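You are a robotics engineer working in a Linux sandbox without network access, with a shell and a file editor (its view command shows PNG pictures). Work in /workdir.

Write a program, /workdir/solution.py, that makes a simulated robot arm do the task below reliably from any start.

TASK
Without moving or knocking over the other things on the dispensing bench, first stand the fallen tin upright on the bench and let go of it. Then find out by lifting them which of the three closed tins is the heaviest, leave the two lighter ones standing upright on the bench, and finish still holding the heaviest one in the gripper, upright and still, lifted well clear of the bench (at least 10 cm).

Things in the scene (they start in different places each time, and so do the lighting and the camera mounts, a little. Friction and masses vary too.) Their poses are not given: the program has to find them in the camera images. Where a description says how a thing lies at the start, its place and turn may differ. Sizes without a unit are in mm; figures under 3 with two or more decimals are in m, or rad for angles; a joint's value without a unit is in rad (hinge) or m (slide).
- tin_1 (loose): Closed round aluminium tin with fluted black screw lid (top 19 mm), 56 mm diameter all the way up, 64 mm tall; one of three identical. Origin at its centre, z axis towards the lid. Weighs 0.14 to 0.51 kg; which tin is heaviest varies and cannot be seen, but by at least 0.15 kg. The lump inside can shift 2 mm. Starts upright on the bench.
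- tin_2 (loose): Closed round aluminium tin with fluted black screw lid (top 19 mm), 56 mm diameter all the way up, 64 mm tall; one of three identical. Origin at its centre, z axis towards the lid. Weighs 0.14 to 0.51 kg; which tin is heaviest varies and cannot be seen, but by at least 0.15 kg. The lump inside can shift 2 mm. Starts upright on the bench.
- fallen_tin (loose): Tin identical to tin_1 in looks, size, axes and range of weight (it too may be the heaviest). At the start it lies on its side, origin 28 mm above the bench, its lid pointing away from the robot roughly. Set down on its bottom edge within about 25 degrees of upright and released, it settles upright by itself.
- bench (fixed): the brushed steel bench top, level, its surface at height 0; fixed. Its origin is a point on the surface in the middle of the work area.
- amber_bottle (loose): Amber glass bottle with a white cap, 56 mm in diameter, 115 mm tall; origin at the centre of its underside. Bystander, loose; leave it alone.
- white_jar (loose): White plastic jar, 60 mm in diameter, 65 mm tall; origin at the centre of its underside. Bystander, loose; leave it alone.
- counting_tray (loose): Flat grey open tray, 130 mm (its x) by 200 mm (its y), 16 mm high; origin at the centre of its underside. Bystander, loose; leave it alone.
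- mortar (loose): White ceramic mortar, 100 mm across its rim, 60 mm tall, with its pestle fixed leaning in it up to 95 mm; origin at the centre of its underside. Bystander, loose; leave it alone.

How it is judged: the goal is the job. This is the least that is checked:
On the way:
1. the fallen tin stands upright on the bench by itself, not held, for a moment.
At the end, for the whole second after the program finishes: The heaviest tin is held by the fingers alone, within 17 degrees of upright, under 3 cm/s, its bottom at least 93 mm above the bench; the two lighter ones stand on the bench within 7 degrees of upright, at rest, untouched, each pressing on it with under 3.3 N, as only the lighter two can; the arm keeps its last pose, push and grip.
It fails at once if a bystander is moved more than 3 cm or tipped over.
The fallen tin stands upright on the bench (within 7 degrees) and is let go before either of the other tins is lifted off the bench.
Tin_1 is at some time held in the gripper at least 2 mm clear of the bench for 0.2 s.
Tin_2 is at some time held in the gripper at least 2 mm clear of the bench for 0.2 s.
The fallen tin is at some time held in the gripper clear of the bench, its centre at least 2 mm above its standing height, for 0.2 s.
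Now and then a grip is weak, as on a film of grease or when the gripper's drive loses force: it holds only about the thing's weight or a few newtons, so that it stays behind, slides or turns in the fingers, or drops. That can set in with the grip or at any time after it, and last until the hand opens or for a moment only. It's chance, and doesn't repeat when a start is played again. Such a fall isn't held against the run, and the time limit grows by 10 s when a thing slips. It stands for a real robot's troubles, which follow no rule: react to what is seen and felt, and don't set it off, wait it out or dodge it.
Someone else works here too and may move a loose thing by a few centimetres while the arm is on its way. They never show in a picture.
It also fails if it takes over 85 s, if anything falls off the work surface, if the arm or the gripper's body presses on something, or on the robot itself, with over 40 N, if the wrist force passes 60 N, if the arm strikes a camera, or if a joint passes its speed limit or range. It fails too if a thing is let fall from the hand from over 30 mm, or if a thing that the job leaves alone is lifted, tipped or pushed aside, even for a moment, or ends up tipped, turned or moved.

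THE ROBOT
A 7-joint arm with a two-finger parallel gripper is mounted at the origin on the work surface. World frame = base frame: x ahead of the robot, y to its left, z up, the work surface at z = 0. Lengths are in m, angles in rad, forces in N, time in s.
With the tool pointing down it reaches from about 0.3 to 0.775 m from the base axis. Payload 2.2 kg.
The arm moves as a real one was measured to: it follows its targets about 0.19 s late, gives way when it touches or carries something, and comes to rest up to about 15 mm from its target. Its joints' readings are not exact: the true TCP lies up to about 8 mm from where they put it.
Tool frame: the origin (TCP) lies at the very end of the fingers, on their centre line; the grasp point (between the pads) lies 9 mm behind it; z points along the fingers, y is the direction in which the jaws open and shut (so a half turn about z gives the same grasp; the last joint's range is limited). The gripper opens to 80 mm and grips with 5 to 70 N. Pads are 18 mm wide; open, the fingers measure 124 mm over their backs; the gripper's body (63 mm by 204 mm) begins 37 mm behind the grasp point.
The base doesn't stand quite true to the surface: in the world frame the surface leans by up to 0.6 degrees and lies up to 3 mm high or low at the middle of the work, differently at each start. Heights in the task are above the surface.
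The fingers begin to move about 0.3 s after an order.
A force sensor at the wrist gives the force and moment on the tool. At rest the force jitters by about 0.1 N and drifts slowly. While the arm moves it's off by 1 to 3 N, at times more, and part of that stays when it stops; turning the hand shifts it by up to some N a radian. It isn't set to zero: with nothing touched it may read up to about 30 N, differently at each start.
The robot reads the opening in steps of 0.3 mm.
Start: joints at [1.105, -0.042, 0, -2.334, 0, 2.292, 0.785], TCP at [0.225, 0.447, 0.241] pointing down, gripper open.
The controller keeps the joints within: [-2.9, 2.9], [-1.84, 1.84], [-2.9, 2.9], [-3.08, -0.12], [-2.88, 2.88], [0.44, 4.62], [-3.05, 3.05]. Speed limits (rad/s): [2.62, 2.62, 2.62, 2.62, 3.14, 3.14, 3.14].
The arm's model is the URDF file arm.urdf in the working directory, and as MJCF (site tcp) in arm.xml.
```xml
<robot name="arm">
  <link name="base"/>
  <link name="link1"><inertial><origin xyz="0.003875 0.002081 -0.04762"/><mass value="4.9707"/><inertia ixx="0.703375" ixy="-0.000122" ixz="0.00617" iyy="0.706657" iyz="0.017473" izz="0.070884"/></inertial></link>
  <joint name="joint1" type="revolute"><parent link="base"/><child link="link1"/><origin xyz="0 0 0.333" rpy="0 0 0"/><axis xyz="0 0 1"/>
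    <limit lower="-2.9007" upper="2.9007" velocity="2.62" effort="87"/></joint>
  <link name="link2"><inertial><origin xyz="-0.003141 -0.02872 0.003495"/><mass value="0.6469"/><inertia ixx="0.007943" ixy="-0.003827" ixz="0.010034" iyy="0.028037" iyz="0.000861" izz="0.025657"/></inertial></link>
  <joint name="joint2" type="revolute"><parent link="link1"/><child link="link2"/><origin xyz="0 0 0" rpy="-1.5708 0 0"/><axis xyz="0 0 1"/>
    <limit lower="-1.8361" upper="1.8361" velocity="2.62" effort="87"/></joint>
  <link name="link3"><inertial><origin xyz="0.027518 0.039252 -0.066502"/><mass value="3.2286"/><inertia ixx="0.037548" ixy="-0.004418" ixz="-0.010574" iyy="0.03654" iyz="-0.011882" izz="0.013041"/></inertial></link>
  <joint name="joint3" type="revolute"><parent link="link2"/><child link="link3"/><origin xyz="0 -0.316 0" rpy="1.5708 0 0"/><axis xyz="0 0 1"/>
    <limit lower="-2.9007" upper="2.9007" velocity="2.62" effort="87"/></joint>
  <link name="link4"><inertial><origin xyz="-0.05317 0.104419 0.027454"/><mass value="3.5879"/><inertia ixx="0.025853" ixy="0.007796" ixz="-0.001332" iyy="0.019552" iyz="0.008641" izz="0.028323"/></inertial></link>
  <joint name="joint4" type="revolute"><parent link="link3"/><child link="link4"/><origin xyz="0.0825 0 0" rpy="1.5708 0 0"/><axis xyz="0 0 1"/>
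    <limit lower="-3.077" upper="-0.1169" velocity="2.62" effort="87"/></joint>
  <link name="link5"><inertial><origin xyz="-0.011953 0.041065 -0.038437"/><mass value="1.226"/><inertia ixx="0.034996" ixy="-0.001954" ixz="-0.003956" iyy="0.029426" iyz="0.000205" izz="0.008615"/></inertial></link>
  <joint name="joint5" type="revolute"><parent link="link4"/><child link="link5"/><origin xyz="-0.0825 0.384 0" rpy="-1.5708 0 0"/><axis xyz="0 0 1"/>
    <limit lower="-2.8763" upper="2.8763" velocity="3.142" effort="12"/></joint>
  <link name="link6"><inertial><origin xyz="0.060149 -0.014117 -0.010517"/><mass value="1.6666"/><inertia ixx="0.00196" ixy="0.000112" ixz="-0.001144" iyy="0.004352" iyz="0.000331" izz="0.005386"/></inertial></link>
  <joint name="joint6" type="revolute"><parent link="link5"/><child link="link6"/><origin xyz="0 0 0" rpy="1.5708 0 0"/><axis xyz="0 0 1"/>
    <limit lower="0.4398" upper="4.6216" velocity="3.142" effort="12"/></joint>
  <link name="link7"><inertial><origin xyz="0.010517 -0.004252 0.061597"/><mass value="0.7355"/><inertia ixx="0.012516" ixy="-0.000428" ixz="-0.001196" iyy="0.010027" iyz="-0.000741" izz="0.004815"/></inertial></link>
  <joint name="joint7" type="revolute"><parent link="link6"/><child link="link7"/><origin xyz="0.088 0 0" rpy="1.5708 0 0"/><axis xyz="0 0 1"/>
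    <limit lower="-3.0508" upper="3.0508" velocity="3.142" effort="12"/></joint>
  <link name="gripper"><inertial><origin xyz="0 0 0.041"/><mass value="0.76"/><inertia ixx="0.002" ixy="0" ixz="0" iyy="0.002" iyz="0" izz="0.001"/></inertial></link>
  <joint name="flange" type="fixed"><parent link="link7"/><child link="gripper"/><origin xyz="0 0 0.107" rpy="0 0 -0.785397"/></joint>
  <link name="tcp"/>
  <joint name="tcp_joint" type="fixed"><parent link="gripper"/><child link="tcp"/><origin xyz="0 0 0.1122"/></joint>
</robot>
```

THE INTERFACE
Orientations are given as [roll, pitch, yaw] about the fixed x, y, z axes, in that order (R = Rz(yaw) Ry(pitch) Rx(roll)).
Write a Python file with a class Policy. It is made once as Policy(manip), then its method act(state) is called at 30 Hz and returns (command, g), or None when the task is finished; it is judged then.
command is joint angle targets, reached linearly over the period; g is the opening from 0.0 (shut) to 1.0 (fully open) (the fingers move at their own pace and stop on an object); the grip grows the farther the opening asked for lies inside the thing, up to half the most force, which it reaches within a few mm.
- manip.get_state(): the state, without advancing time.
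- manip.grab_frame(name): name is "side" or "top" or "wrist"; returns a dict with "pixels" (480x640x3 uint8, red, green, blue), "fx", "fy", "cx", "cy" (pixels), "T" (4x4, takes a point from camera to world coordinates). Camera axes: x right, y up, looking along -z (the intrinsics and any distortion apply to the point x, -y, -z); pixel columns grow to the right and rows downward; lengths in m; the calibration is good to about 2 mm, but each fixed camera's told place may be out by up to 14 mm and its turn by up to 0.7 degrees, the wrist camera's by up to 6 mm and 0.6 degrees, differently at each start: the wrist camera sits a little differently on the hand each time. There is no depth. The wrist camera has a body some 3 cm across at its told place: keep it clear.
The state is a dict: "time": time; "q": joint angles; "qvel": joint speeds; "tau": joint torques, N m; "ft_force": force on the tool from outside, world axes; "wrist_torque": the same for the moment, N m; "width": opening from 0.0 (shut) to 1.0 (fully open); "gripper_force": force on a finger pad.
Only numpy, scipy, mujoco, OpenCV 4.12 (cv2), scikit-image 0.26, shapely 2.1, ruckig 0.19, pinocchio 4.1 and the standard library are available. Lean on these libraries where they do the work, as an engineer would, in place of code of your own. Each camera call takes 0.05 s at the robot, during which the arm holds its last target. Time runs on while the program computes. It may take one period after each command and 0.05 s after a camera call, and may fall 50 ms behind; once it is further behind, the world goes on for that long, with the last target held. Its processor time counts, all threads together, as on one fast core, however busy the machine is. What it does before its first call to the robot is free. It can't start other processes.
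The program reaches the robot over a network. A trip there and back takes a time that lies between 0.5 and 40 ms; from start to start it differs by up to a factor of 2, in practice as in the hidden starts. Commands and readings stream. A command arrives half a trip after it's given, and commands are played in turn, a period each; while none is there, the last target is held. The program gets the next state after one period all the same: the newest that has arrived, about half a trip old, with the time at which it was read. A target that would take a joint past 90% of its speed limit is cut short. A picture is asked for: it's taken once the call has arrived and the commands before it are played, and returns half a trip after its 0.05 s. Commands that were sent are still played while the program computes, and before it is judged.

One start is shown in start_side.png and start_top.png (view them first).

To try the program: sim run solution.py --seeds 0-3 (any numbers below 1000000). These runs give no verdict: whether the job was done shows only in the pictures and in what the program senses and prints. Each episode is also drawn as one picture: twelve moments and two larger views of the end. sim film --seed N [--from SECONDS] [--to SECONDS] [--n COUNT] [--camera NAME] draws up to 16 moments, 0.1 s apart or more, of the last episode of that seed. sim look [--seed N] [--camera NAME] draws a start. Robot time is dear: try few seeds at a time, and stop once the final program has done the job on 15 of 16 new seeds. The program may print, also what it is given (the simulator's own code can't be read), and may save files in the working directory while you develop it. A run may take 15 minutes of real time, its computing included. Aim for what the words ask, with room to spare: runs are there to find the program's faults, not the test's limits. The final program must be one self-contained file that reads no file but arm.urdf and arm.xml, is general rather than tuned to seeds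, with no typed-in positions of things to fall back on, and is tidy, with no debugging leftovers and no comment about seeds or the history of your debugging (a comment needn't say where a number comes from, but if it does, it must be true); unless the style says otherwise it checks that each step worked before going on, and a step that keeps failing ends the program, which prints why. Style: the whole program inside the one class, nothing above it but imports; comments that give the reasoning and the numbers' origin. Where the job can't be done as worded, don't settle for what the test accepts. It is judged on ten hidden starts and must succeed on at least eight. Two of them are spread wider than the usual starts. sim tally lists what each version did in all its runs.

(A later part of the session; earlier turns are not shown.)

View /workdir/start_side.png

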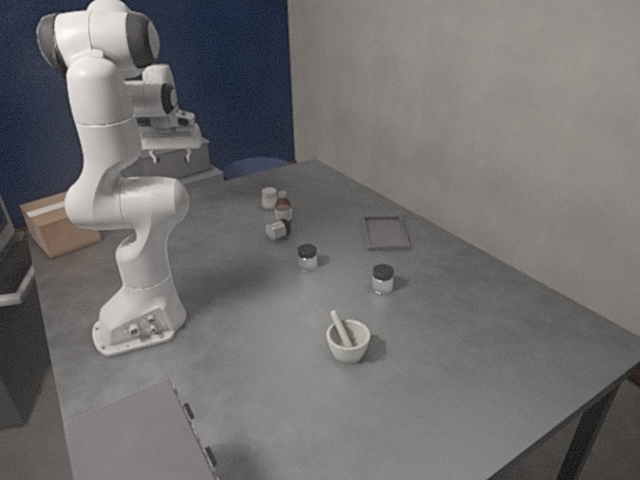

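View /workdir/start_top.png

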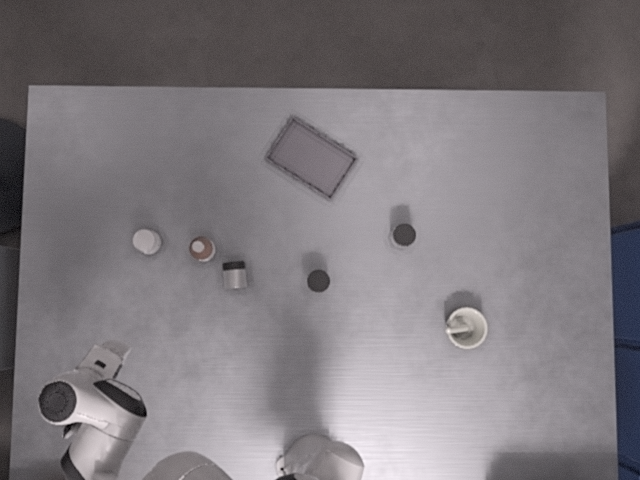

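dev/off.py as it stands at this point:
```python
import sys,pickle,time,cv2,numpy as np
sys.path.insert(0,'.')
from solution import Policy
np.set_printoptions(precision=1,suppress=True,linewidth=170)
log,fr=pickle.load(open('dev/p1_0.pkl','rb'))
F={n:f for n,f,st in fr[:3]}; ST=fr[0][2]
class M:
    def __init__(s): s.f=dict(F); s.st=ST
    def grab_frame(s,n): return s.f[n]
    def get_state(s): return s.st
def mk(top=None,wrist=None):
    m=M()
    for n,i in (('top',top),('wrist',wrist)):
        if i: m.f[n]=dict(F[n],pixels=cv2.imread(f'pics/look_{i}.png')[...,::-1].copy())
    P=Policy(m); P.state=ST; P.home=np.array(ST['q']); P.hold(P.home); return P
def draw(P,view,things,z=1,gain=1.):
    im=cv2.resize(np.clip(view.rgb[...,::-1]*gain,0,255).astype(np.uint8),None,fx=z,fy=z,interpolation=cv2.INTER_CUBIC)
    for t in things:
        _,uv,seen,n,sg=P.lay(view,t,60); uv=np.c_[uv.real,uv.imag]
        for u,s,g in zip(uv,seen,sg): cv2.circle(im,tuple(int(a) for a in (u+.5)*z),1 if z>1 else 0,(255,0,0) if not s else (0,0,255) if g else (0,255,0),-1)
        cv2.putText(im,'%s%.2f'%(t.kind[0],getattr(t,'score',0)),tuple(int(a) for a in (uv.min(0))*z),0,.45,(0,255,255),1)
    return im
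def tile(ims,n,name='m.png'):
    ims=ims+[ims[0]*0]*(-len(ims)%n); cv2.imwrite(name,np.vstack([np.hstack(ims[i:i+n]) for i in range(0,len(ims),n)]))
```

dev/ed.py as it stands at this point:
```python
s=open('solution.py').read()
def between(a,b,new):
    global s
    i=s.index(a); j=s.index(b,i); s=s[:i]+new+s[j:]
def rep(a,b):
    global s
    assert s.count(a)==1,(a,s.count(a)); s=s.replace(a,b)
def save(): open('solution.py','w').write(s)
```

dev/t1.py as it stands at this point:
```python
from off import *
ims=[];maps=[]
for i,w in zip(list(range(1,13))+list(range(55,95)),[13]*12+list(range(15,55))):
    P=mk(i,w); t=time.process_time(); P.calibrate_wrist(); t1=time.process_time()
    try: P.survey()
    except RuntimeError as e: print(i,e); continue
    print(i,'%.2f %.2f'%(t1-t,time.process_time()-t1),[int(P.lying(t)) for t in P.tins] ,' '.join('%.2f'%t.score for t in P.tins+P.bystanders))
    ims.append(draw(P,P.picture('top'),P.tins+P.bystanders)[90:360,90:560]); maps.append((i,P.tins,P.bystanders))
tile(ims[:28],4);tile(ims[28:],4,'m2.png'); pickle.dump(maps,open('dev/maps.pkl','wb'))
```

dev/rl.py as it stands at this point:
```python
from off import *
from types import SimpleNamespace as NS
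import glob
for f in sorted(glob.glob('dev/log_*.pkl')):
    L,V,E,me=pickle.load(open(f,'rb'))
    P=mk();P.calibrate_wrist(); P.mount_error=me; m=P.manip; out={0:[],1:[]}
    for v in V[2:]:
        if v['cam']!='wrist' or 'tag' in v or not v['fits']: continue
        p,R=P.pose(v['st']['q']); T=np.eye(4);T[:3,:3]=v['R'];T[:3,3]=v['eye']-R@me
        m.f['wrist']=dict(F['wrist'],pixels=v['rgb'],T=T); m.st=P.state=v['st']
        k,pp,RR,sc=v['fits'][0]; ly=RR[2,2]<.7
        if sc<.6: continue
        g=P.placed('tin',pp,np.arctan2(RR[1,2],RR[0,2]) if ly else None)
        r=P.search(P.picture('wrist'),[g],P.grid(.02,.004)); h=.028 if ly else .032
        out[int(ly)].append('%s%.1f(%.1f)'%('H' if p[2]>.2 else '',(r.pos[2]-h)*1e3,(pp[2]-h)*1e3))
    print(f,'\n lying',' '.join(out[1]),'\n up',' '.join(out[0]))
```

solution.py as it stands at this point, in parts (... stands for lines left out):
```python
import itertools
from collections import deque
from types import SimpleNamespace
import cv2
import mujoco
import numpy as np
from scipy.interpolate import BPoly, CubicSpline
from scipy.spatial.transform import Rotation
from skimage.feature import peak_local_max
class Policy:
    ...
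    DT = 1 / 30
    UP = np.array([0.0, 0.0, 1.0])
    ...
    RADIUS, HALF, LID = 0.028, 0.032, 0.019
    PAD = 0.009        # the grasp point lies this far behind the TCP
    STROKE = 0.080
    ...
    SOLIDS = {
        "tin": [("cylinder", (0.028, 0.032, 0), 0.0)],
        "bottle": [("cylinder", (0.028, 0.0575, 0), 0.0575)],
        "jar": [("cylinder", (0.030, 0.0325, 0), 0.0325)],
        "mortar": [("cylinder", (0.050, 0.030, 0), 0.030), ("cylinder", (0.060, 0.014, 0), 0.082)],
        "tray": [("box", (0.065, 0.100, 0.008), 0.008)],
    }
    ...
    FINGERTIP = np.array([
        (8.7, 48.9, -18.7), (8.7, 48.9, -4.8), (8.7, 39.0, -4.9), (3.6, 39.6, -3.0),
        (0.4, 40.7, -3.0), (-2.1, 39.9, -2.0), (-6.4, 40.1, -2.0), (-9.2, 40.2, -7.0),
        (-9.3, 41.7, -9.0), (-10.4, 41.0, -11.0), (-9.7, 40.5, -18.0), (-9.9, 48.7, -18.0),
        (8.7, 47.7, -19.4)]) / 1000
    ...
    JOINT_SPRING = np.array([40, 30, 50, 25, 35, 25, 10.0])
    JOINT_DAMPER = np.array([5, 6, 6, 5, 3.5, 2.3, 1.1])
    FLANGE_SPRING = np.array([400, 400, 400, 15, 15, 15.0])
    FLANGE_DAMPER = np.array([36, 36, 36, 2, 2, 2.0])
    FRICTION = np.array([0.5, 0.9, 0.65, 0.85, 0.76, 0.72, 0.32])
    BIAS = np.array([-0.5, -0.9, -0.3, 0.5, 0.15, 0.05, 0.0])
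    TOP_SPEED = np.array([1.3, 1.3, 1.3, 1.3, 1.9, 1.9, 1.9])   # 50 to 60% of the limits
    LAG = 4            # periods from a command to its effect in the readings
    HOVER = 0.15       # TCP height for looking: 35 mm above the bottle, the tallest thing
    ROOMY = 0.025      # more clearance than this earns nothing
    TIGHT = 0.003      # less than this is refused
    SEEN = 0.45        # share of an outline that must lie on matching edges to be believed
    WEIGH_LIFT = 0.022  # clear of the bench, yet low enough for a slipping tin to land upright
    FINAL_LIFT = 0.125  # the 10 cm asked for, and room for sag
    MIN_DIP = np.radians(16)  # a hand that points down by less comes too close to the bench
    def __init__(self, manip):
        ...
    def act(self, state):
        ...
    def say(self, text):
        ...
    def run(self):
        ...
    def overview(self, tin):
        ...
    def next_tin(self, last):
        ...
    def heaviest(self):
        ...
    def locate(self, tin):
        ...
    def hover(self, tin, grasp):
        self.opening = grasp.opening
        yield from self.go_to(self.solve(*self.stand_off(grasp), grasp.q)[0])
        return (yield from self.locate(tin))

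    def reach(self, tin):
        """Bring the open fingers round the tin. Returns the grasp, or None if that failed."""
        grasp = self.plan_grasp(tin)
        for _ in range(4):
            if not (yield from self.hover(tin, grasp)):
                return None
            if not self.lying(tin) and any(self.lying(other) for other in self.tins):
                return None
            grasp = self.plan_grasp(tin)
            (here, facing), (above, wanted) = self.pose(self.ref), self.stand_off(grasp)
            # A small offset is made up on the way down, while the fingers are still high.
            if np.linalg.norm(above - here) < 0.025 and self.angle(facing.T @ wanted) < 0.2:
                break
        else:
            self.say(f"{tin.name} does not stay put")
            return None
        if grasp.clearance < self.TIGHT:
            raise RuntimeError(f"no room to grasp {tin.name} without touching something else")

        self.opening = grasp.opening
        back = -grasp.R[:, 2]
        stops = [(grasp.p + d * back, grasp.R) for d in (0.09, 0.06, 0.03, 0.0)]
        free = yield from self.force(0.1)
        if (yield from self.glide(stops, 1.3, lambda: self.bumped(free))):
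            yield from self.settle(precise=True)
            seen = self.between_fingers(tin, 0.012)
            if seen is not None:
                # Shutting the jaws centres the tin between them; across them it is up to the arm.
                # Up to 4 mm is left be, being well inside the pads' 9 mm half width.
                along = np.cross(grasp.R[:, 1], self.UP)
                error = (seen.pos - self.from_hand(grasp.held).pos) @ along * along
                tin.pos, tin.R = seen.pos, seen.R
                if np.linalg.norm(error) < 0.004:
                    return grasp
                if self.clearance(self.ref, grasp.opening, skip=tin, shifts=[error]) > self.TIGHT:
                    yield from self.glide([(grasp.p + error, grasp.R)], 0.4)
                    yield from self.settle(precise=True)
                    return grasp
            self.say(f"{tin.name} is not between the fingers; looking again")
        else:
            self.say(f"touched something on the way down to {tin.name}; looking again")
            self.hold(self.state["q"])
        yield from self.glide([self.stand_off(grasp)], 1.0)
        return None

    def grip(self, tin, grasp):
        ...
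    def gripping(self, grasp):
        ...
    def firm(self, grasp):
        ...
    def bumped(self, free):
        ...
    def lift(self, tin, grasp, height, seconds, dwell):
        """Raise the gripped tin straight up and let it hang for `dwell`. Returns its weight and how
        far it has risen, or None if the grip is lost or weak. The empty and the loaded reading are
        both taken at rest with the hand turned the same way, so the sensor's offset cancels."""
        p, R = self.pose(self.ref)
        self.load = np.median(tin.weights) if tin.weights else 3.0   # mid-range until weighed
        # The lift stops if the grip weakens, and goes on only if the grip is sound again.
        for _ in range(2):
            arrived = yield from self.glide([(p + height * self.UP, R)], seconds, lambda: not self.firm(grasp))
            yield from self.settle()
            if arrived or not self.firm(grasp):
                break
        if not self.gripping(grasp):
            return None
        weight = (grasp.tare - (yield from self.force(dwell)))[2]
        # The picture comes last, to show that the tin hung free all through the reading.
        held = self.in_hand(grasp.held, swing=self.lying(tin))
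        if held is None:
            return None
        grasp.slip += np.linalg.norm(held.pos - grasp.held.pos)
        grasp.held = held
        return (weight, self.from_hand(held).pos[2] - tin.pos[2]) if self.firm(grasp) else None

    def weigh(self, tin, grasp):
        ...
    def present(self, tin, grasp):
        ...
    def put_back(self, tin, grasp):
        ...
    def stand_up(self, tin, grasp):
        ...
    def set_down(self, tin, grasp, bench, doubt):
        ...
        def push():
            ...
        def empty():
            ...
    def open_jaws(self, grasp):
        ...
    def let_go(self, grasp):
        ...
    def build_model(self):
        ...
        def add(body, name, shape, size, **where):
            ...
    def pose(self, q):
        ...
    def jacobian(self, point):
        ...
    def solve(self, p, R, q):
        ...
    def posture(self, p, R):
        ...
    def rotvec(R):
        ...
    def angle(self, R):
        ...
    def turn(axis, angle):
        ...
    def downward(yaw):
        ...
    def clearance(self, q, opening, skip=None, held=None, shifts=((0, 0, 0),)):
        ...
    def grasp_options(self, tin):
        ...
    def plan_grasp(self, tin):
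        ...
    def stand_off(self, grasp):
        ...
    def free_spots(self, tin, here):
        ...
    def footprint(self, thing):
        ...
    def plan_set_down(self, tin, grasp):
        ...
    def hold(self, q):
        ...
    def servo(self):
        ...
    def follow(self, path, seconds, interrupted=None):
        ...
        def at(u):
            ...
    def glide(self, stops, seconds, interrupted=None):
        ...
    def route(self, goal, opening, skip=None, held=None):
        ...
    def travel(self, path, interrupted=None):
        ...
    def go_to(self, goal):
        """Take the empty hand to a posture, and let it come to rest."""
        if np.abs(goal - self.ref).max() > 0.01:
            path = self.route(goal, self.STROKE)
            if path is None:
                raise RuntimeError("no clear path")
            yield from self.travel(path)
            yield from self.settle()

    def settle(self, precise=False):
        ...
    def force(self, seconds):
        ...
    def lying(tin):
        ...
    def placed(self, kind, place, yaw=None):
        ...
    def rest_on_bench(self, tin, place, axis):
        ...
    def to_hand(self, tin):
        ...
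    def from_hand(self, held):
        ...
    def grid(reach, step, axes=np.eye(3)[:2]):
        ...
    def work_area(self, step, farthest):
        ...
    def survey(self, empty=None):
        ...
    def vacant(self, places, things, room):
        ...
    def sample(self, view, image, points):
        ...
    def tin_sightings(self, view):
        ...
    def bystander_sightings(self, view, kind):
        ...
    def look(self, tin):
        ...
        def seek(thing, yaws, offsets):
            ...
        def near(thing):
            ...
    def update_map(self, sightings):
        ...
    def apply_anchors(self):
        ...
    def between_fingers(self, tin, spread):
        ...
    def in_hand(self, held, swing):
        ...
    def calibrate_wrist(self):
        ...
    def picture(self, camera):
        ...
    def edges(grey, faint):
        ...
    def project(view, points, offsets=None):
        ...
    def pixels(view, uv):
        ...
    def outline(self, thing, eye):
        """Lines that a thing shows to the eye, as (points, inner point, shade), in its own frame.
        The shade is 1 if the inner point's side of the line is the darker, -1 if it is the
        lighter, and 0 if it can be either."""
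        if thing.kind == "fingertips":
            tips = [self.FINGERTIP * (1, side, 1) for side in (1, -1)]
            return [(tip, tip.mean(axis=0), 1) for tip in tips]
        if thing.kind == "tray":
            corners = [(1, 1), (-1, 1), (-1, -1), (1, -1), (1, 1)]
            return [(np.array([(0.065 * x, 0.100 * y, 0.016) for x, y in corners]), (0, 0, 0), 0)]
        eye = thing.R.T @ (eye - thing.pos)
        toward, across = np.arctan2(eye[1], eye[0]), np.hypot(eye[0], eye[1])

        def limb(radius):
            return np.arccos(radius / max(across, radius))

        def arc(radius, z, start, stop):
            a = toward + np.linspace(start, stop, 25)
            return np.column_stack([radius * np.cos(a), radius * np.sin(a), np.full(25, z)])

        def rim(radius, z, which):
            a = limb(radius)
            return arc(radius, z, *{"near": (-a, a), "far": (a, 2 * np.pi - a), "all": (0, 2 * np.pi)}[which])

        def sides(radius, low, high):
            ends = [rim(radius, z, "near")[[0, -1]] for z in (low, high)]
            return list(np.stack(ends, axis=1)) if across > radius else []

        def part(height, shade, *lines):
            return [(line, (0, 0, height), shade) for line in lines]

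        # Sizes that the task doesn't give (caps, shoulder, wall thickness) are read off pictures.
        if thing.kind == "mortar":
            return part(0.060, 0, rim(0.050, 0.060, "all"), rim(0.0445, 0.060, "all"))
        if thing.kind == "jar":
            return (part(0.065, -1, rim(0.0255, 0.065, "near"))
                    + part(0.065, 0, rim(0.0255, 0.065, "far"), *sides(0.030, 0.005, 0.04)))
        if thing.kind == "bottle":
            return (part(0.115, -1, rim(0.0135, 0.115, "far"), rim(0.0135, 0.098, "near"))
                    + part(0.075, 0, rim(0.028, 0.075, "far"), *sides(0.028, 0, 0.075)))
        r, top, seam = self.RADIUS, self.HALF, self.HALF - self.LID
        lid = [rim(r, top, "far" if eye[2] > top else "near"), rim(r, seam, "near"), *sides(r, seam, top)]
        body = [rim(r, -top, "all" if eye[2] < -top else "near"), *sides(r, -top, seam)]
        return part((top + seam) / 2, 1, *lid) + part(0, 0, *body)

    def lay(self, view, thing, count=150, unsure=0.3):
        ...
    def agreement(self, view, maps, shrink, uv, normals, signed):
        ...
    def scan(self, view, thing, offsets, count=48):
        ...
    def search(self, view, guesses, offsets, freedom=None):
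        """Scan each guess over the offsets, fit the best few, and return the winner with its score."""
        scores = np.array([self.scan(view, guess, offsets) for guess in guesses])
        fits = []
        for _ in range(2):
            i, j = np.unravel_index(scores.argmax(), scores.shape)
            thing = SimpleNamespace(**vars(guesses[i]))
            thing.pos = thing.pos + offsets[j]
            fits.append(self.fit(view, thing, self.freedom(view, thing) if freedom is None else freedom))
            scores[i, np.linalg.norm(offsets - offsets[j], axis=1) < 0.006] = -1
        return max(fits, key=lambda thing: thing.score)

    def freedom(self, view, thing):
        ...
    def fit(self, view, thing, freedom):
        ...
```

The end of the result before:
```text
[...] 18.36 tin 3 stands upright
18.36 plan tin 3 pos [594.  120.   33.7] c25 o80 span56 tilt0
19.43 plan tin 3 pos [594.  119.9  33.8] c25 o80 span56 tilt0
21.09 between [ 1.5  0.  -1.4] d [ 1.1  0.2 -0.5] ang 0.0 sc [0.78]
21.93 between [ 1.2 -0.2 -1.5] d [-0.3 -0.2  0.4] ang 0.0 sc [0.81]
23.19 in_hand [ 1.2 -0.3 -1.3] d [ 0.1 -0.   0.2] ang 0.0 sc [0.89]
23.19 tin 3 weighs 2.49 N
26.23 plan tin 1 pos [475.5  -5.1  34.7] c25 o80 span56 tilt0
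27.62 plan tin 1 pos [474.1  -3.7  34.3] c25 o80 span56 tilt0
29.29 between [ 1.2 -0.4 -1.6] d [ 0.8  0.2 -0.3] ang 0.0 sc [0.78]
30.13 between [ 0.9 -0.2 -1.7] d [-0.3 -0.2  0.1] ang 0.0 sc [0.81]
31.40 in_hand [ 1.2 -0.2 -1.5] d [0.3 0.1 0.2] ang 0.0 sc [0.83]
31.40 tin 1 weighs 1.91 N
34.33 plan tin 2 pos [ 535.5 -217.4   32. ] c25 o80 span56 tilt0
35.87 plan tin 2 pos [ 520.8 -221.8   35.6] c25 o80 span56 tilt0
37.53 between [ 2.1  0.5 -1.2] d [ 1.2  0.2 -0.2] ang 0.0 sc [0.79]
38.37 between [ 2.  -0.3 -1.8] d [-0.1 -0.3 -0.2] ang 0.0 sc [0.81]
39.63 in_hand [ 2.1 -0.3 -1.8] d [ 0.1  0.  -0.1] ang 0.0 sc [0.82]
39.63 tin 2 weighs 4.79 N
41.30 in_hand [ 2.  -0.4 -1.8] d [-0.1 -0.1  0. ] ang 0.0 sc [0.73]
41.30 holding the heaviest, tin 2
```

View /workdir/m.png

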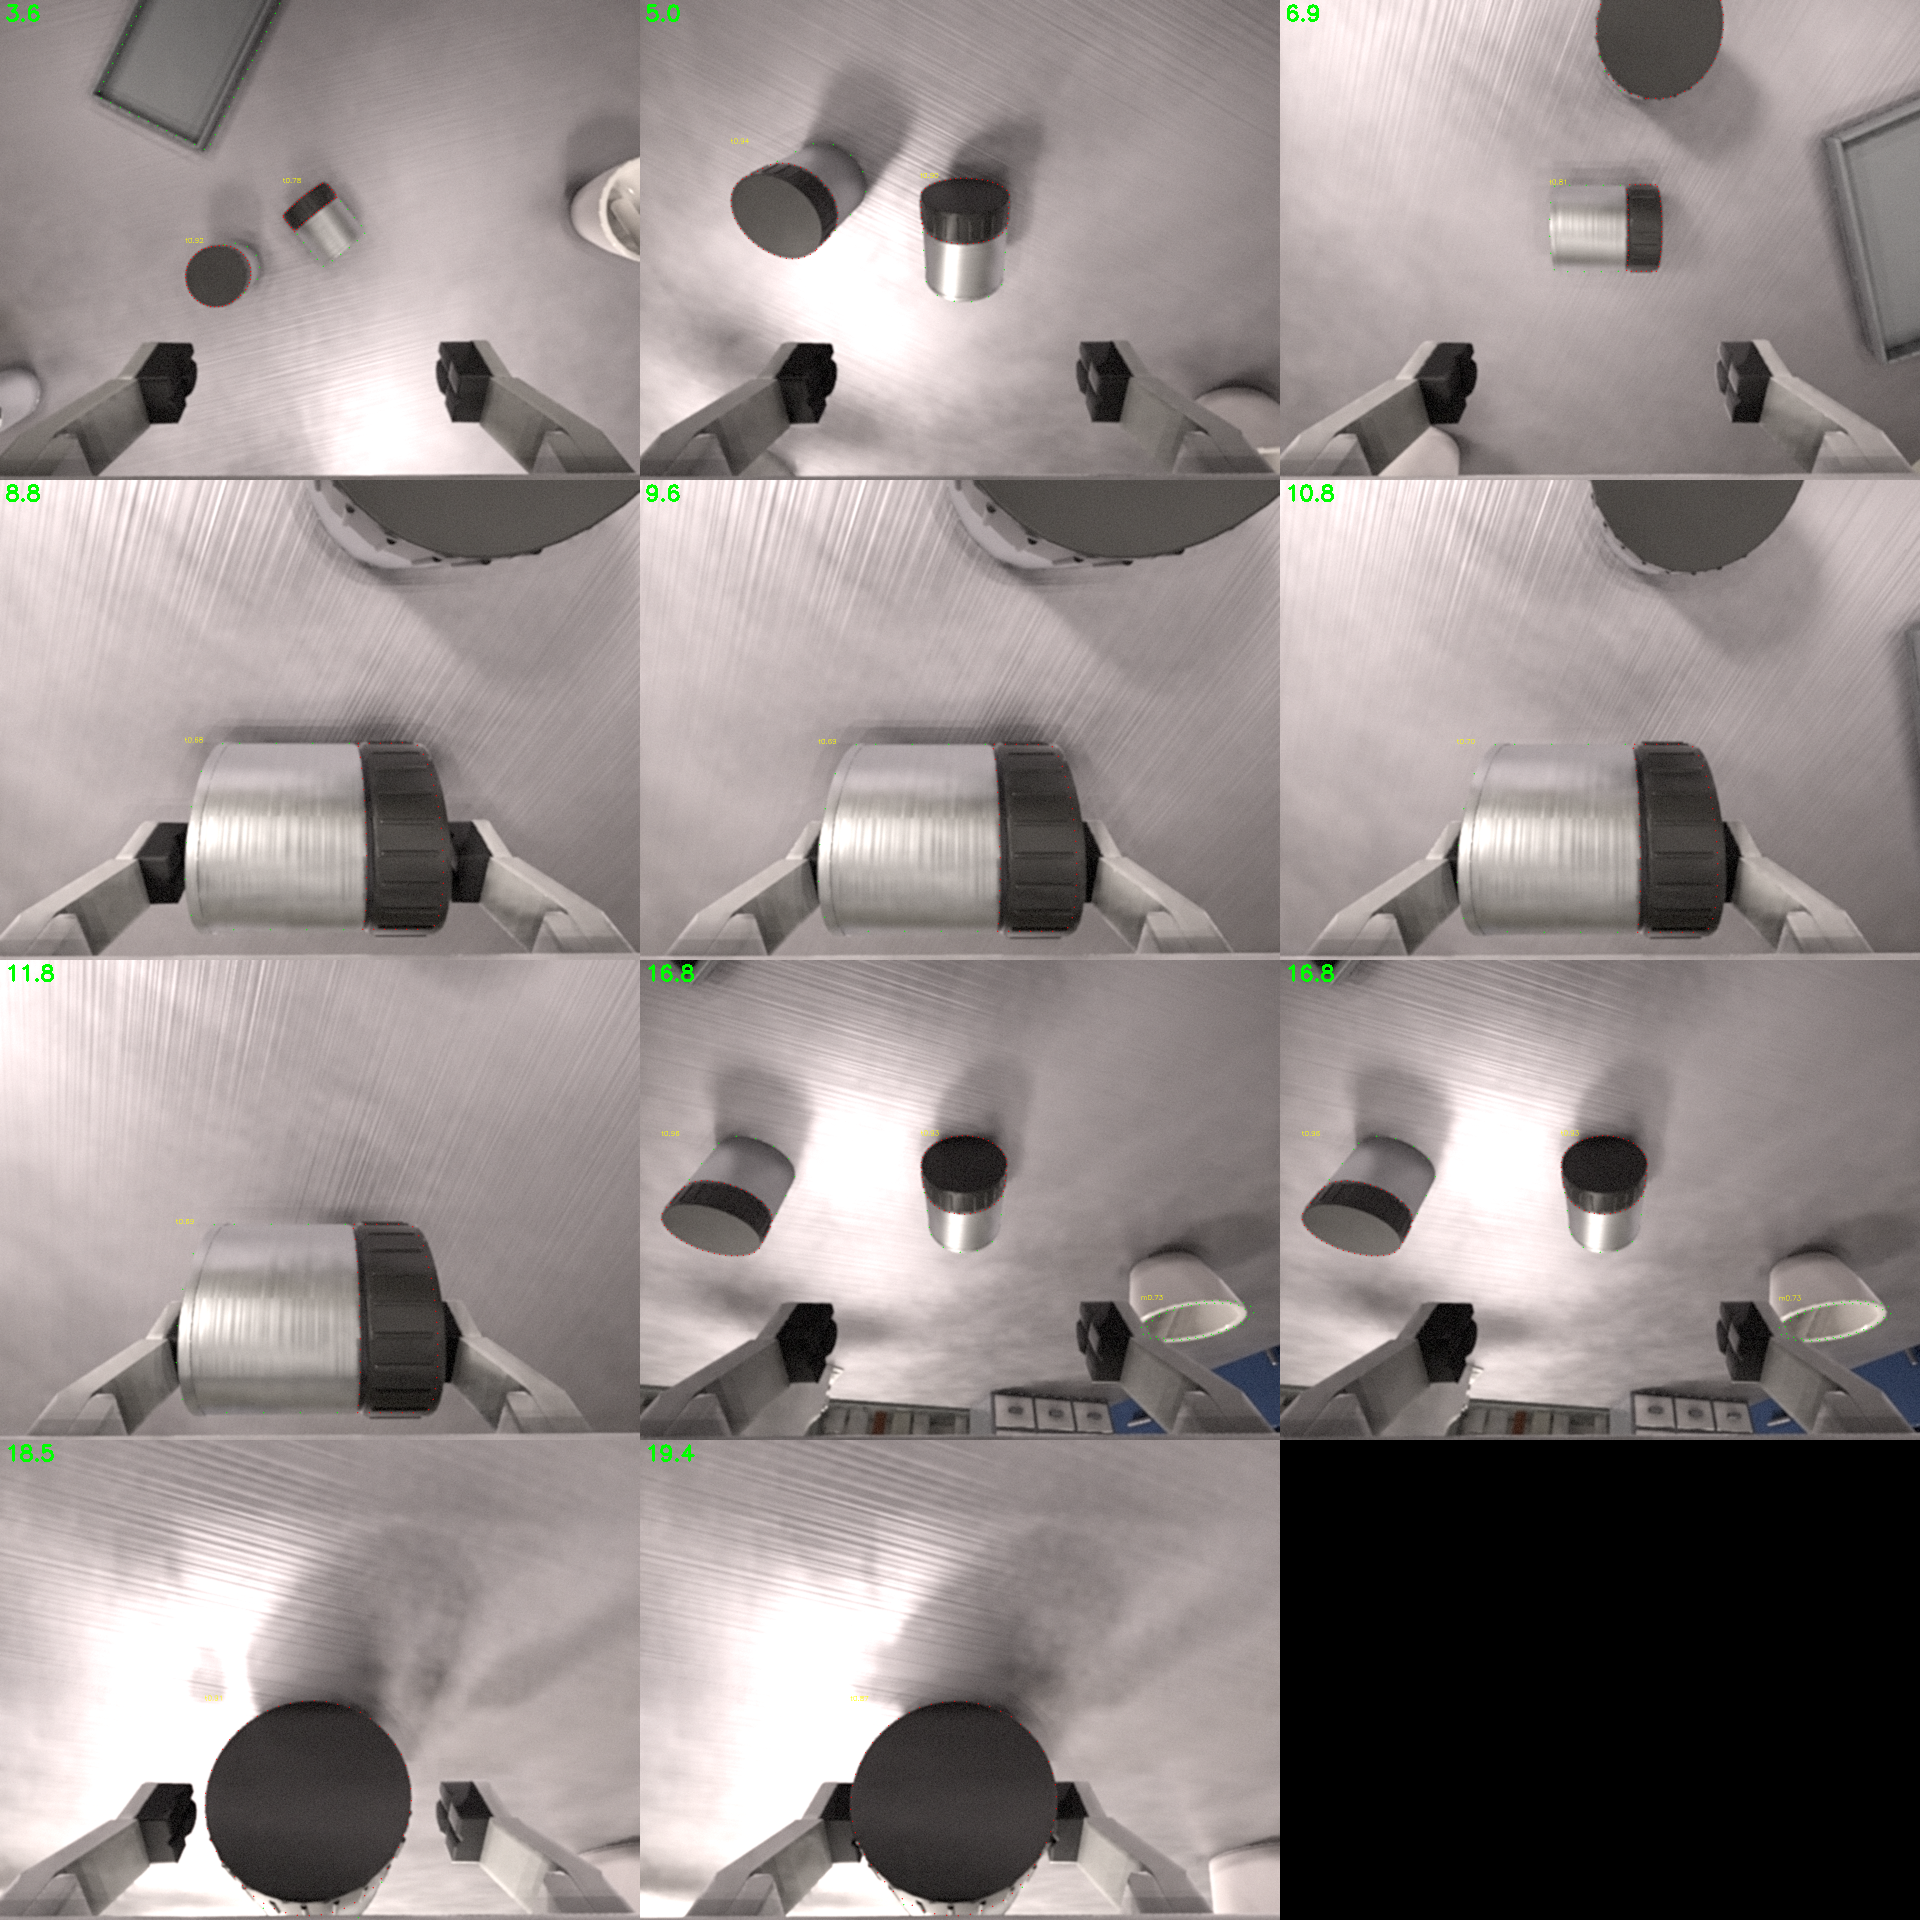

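```bash
cd /workdir; cat > dev/z.py <<'E'
from off import *
from types import SimpleNamespace as NS
L,V,E,me=pickle.load(open(f'dev/log_{sys.argv[1]}.pkl','rb')); P=mk(); ims=[]
for v in V:
    if float(sys.argv[2])<v['t']<float(sys.argv[3]):
        w=NS(rgb=v['rgb'],eye=v['eye'],R=v['R'],fx=335.8059,fy=335.8059,centre=complex(327.737,227.679),free=np.ones((480,640),np.uint8))
        print(v['t'],[(k,p*1e3,round(s,2)) for k,p,R,s in v['fits']])
        ims.append(draw(P,w,[NS(kind=k,pos=p,R=R,score=s) for k,p,R,s in v['fits']],3,1.4)[400:1400,600:1300])
tile(ims,3)
E
python dev/z.py 68537 34 38; python dev/rl.py
```

View /workdir/m.png

```text
34.2167 [('tin', array([676.1,  93.9,  34.8]), 0.77), ('tray', array([745.7, -46.5,   2.8]), 0.65)]
35.0167 [('tin', array([676. ,  91.6,  44.4]), 0.73), ('tin', array([569.3, -77.3,  34.3]), 0.88), ('tray', array([744.8, -41.7,  12.4]), 0.55)]
37.05 [('tin', array([671.6,  97.6,  43.7]), 0.51)]
dev/log_01285.pkl 
 lying H6.9(8.3) 7.4(13.0) 6.4(9.3) 7.1(10.1) 6.6(10.3) 7.1(10.3) 7.0(10.5) 5.9(6.5) 6.4(7.7) 
 up 5.6(5.7) 5.8(5.8) 5.7(5.7) 4.6(4.7) 4.6(4.7) 4.4(4.7) 4.6(4.8) 4.0(4.7)
dev/log_20433.pkl 
 lying H4.8(4.9) 4.9(5.0) 5.5(5.7) 5.6(5.6) 5.5(5.6) 
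 up 5.0(5.1) 4.9(4.9) 4.7(4.8) 4.7(4.8) 4.9(5.0) 5.6(5.7)
dev/log_32824.pkl 
 lying H3.0(2.9) -1.4(-1.3) 
 up 1.7(1.7) 1.8(1.8) 1.8(1.6) 2.2(2.3) 1.7(2.0) 3.5(3.6)
dev/log_41775.pkl 
 lying H2.9(2.9) 3.0(3.0) 
 up 2.6(2.7) 2.6(2.6) 2.6(2.6) 2.0(1.8) 2.0(2.1) 2.3(2.3) 2.4(2.5) 2.5(2.5) 2.5(2.5)
dev/log_49330.pkl 
 lying 5.7(5.9) 
 up 5.5(5.8) 5.7(5.8) 5.6(5.7) 5.5(5.6) 5.5(5.6) 6.3(6.4) 6.1(6.2) 5.7(5.4)
dev/log_62409.pkl 
 lying H0.8(5.3) 3.1(4.2) 
 up 3.7(3.9) 3.8(3.9) 3.6(3.9) 3.1(3.2) 3.0(3.3) 3.6(3.9) 3.6(3.7) 3.5(3.8)
dev/log_63334.pkl 
 lying H-0.8(1.2) -1.2(-1.7) -2.1(-2.3) -1.7(-1.8) 
 up -0.2(-0.3) -0.2(-0.1) -0.2(-0.2) -0.3(-0.2) -0.4(-0.3) -1.7(-0.8) -1.0(-0.9) -0.3(-0.3)
dev/log_68537.pkl 
 lying H2.4(2.4) -1.2(-1.2) 
 up -0.6(-0.6) -0.7(-0.7) -0.4(-0.5) 0.5(0.5) 0.5(0.5) 2.6(2.8) -2.6(12.4) -0.4(3.2) -0.9(-0.1)
dev/log_79297.pkl 
 lying H1.1(4.3) 0.1(0.1) 
 up 2.1(1.9) 2.1(1.8) 1.8(1.8) 0.6(0.3) 0.3(0.2) 3.6(3.7) 4.0(4.0) 0.5(0.2)
dev/log_94890.pkl 
 lying H4.4(4.2) 5.3(5.3) 6.4(6.6) 
 up 5.2(5.3) 4.9(5.0) 5.0(5.1) 5.1(5.4) 5.3(5.4) 0.8(0.9)
```

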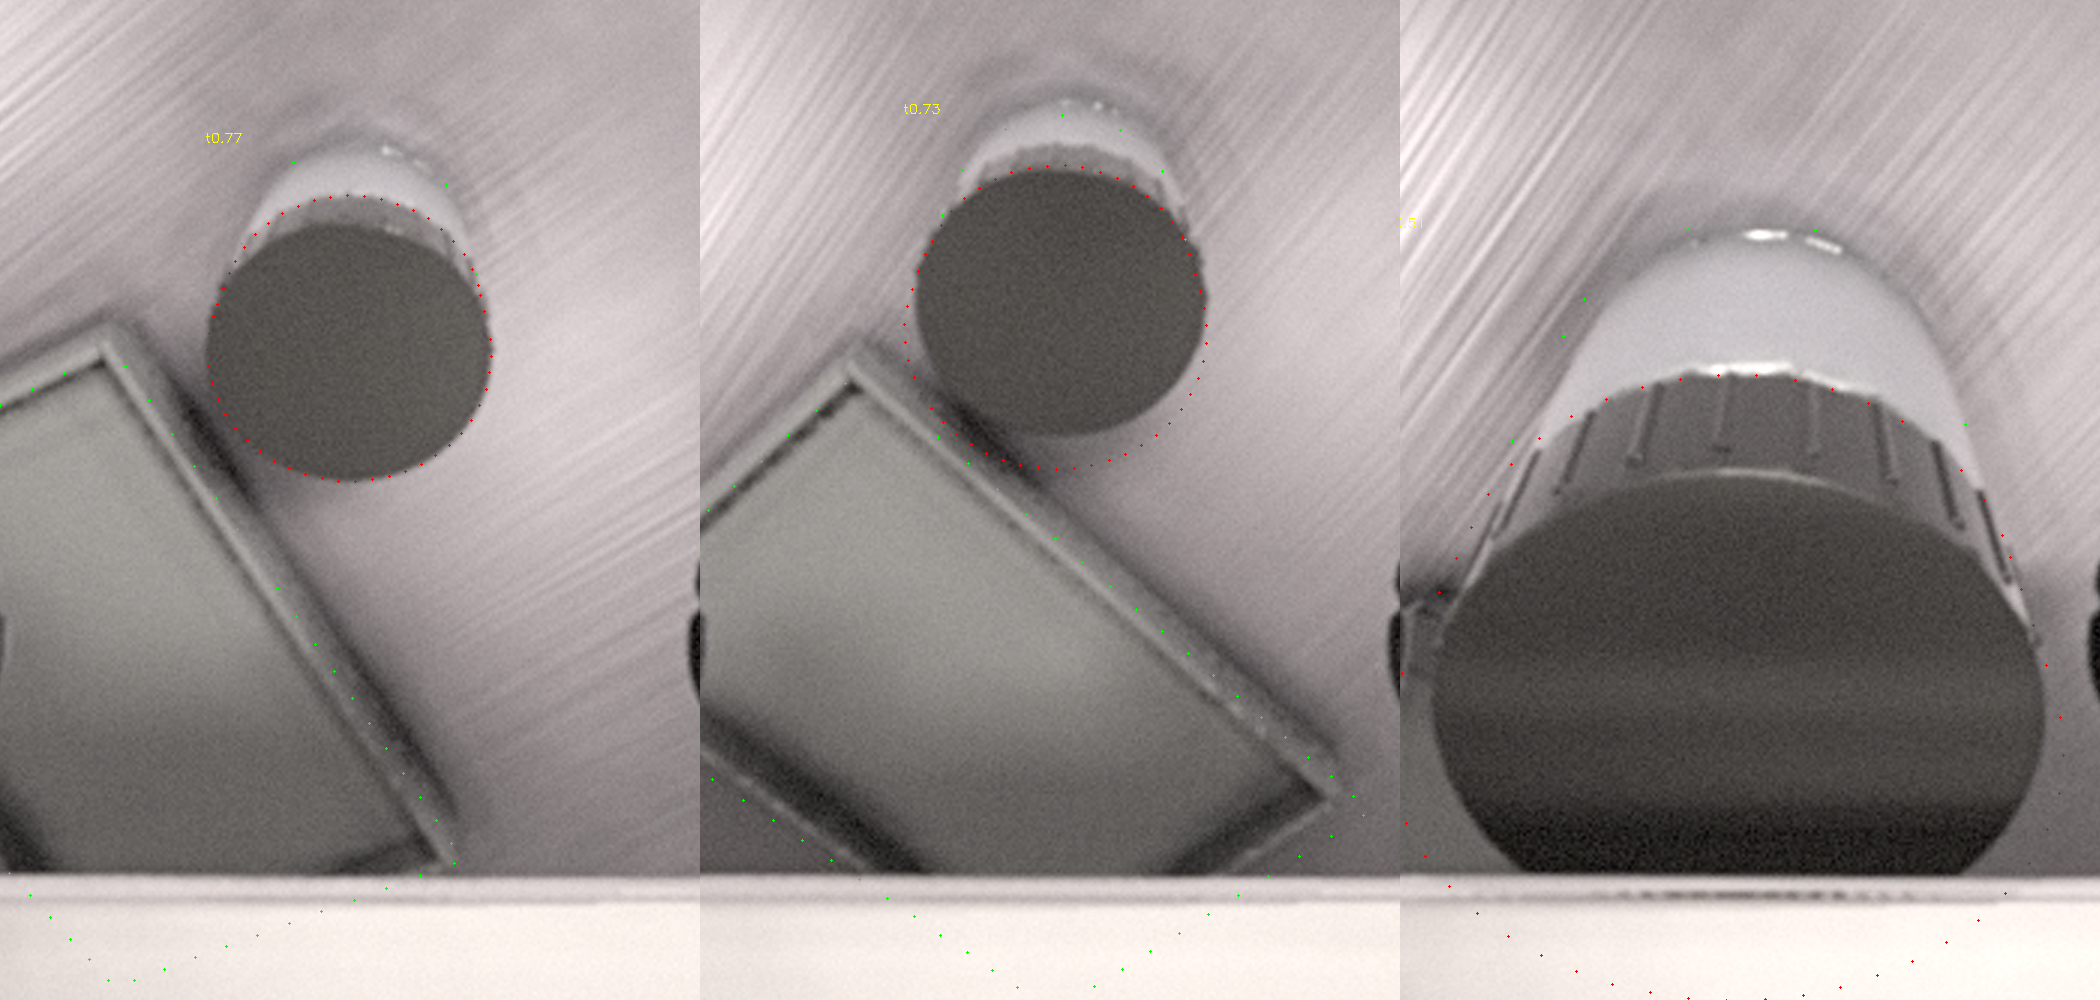

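```bash
cd /workdir; cat > dev/ed9.py <<'E'
from ed import *
rep('''        return part((top + seam) / 2, 1, *lid) + part(0, 0, *body)''','''        # The lid's side is glossy: it may look darker or lighter than its top.
        corner = [rim(r, top, "near")] if eye[2] > top else []
        return part((top + seam) / 2, 1, *lid) + part(0, 0, *body, *corner)''')
rep('''        for _ in range(2):
            i, j = np.unravel_index(scores.argmax(), scores.shape)
            thing =''','''        for _ in range(5 if view.camera == "wrist" else 2):
            i, j = np.unravel_index(scores.argmax(), scores.shape)
            thing =''')
rep('''offsets - offsets[j], axis=1) < 0.006]''','''offsets - offsets[j], axis=1) < 0.0035]''')
rep('''        yield from self.go_to(self.solve(*self.stand_off(grasp), grasp.q)[0])
        return (yield from self.locate(tin))
''','''        if not self.poised(grasp):
            yield from self.go_to(self.solve(*self.stand_off(grasp), grasp.q)[0])
        return (yield from self.locate(tin))

    def poised(self, grasp):
        """Whether the hand is so near the grasp's stand-off that the rest can be made up on the
        way down, while the fingers are still high."""
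        (here, facing), (above, wanted) = self.pose(self.ref), self.stand_off(grasp)
        return (np.linalg.norm(above - here) < 0.025 and self.angle(facing.T @ wanted) < 0.2
                and np.abs(grasp.q - self.ref).max() < 1.0)
''')
between('''            (here, facing), (above, wanted) = self.pose(self.ref), self.stand_off(grasp)
            # A small''','''        else:
            self.say(f"{tin.name} does not stay''','''            if self.poised(grasp):
                break
''')
rep('''        if np.abs(goal - self.ref).max() > 0.01:
            path = self.route(goal, self.STROKE)
            if path is None:
                raise RuntimeError("no clear path")
            yield from self.travel(path)
            yield from self.settle()
''','''        path = self.route(goal, self.STROKE)
        if path is None:
            raise RuntimeError("no clear path")
        yield from self.travel(path)
        yield from self.settle()
''')
save()
E
PYTHONPATH=dev python dev/ed9.py; sed -i 's/r=P.search(P.picture(.wrist.),\[g\],P.grid(.02,.004));/P.floor=0; g.pos[2]+=float(sys.argv[1]) if len(sys.argv)>1 else 0; g.pos[:2]+=np.random.uniform(-.002,.002,2); r=P.search(P.picture("wrist"),[g],P.grid(.03,.004));/; s/(%.1f)/[%.0f]/; s/(pp\[2\]-h)\*1e3/r.score*100/' dev/rl.py; python dev/rl.py; python dev/rl.py -0.005;  OMP_NUM_THREADS=1 python dev/t1.py | awk '{printf "%s:%s%s%s,%s,%s,%s  ", $1,$4,$5,$6,$8,$9,$13} END{print ""}'
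```

```text
dev/log_01285.pkl 
 lying H6.8[76] 7.5[81] 6.4[78] 7.1[83] 7.2[83] 7.4[83] 7.3[84] 5.9[84] 6.2[76] 
 up 6.1[89] 6.2[88] 6.0[89] 4.9[88] 5.0[86] 4.8[88] 4.9[88] 4.6[90]
dev/log_20433.pkl 
 lying H4.8[78] 5.0[84] 5.4[82] 5.4[91] 5.5[91] 
 up 5.3[89] 5.3[89] 5.2[89] 4.8[87] 5.3[88] 6.1[83]
dev/log_32824.pkl 
 lying H2.9[65] -1.0[88] 
 up 1.9[85] 2.1[85] 2.1[85] 2.6[86] 2.5[87] 4.0[87]
dev/log_41775.pkl 
 lying H3.0[77] 2.9[75] 
 up 3.1[87] 3.0[87] 3.0[86] 2.3[86] 2.5[87] 2.8[87] 2.9[87] 3.0[85] 3.0[90]
dev/log_49330.pkl 
 lying 5.7[86] 
 up 6.1[87] 6.2[88] 6.0[88] 6.0[89] 5.9[89] 6.6[87] 6.6[86] 6.2[88]
dev/log_62409.pkl 
 lying H1.2[69] 3.0[80] 
 up 4.1[84] 4.2[83] 4.0[83] 3.3[86] 3.4[86] 4.0[86] 4.1[85] 3.9[85]
dev/log_63334.pkl 
 lying H-0.7[86] -1.7[79] -2.0[77] -1.7[75] 
 up 0.2[84] 0.3[83] 0.4[84] 0.2[83] 0.0[83] -1.1[82] -0.5[83] 0.2[85]
dev/log_68537.pkl 
 lying H2.4[81] -1.4[84] 
 up -0.2[89] -0.2[90] -0.1[89] 1.3[88] 0.6[89] 3.4[78] 3.5[74] 3.5[72] 3.4[78]
dev/log_79297.pkl 
 lying H1.0[82] 0.1[84] 
 up 2.4[88] 2.0[88] 2.0[88] 1.0[89] 0.7[88] 4.0[88] 4.1[88] 0.8[89]
dev/log_94890.pkl 
 lying H4.4[85] 5.3[89] 6.4[82] 
 up 5.5[86] 5.3[83] 5.4[84] 5.7[86] 5.7[86] 0.7[87]
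dev/log_01285.pkl 
 lying H5.6[75] 7.3[81] 5.8[78] 6.8[83] 7.1[83] 7.3[83] 7.1[84] 5.7[85] 6.1[76] 
 up 6.0[89] 6.0[88] 5.9[89] 4.7[88] 4.9[86] 4.8[88] 4.8[88] 4.6[90]
dev/log_20433.pkl 
 lying H3.5[78] 4.8[84] 4.9[81] 5.3[91] 5.3[91] 
 up 5.2[89] 5.2[89] 5.2[89] 5.0[87] 5.2[88] 5.8[84]
dev/log_32824.pkl 
 lying H0.7[65] -1.1[88] 
 up 1.8[85] 1.9[85] 1.5[85] 1.3[86] 2.4[87] 3.9[87]
dev/log_41775.pkl 
 lying H1.9[77] 2.8[75] 
 up 3.0[87] 2.9[87] 2.8[86] 2.3[85] 2.4[87] 2.7[87] 2.9[87] 3.0[85] 2.9[90]
dev/log_49330.pkl 
 lying 5.7[87] 
 up 6.0[87] 6.1[88] 6.1[88] 5.8[89] 5.8[89] 6.5[86] 6.5[86] 6.1[88]
dev/log_62409.pkl 
 lying H-0.7[69] 2.9[80] 
 up 4.0[84] 4.0[83] 3.9[83] 3.2[86] 3.3[85] 3.9[86] 3.4[85] 3.9[85]
dev/log_63334.pkl 
 lying H-1.3[86] -2.0[78] -2.2[77] -1.8[75] 
 up -0.1[85] 0.2[83] 0.2[85] 0.1[83] -0.1[83] -0.7[82] -0.6[83] 0.0[85]
dev/log_68537.pkl 
 lying H1.3[81] -1.5[84] 
 up -0.3[89] -0.4[90] -0.2[89] 0.1[89] 1.1[88] 3.3[78] 3.5[74] 3.4[72] 3.4[78]
dev/log_79297.pkl 
 lying H-0.0[81] 0.0[85] 
 up 2.3[88] 2.0[88] 1.9[87] 0.9[89] 0.6[88] 3.8[88] 4.0[88] 0.7[89]
dev/log_94890.pkl 
 lying H3.7[86] 5.2[89] 6.2[82] 
 up 5.4[85] 5.2[83] 5.3[84] 5.5[86] 5.7[86] 1.6[86]
1:[0,0,1],1.00,0.91,0.94  2:[0,0,1],1.03,0.83,0.95  3:[0,0,1],0.93,0.92,0.71  4:[0,0,1],0.98,0.98,0.72  5:[0,0,1],1.01,0.78,0.85  6:[0,0,1],0.98,0.83,0.96  7:[0,0,1],0.95,0.85,0.91  8:[0,0,1],0.98,1.00,0.96  9:[0,0,1],1.01,0.81,0.85  10:[0,0,1],1.01,0.83,0.84  11:[0,0,1],0.98,0.81,0.98  12:[0,0,1],1.05,0.93,0.95  55:[0,0,1],0.99,0.91,0.80  56:[0,0,1],1.02,0.73,0.62  57:[0,0,1],0.93,0.92,0.92  58:[0,0,1],1.01,0.92,0.82  59:[0,0,1],0.95,0.88,0.89  60:[0,0,1],0.92,0.77,0.99  61:[0,0,1],0.93,0.89,0.87  62:[0,0,1],0.98,0.93,0.84  63:[0,0,1],1.06,0.86,0.88  64:[0,0,1],0.96,0.95,0.92  65:[0,0,0],1.04,0.63,0.84  66:[0,0,1],0.98,0.91,0.93  67:[0,0,1],0.99,0.90,0.63  68:[0,0,1],0.90,0.88,0.89  69:[0,0,1],1.01,0.83,0.91  70:[0,0,1],1.00,0.92,0.89  71:[0,0,1],0.96,0.80,0.79  72:[0,0,1],1.00,0.96,0.70  73:[0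,0,1],1.04,0.89,0.81  74:[0,0,1],0.99,0.87,0.94  75:[0,0,1],0.93,0.71,0.87  76:[0,0,1],0.98,0.87,1.01  77:[0,0,1],0.97,0.94,0.86  78:[0,0,1],0.95,0.85,0.95  79:[0,0,1],0.95,0.91,0.93  80:[0,0,1],0.97,0.61,0.95  81:[0,0,1],0.97,0.84,0.80  82:[0,0,1],0.99,0.85,0.81  83:[0,0,1],0.92,0.80,0.93  84:[0,0,1],0.87,0.98,0.95  85:[0,0,1],0.89,0.98,0.71  86:[0,0,1],0.95,0.90,0.97  87:[0,0,1],0.98,0.77,0.70  88:[0,0,1],0.97,0.83,0.83  89:[0,0,1],0.91,0.94,0.86  90:[0,0,1],0.99,0.90,0.97  91:[0,0,1],0.97,0.85,0.86  92:[0,0,1],0.99,0.93,0.98  93:[0,0,1],1.04,0.87,0.83  94:[0,0,1],0.98,0.91,0.90
```

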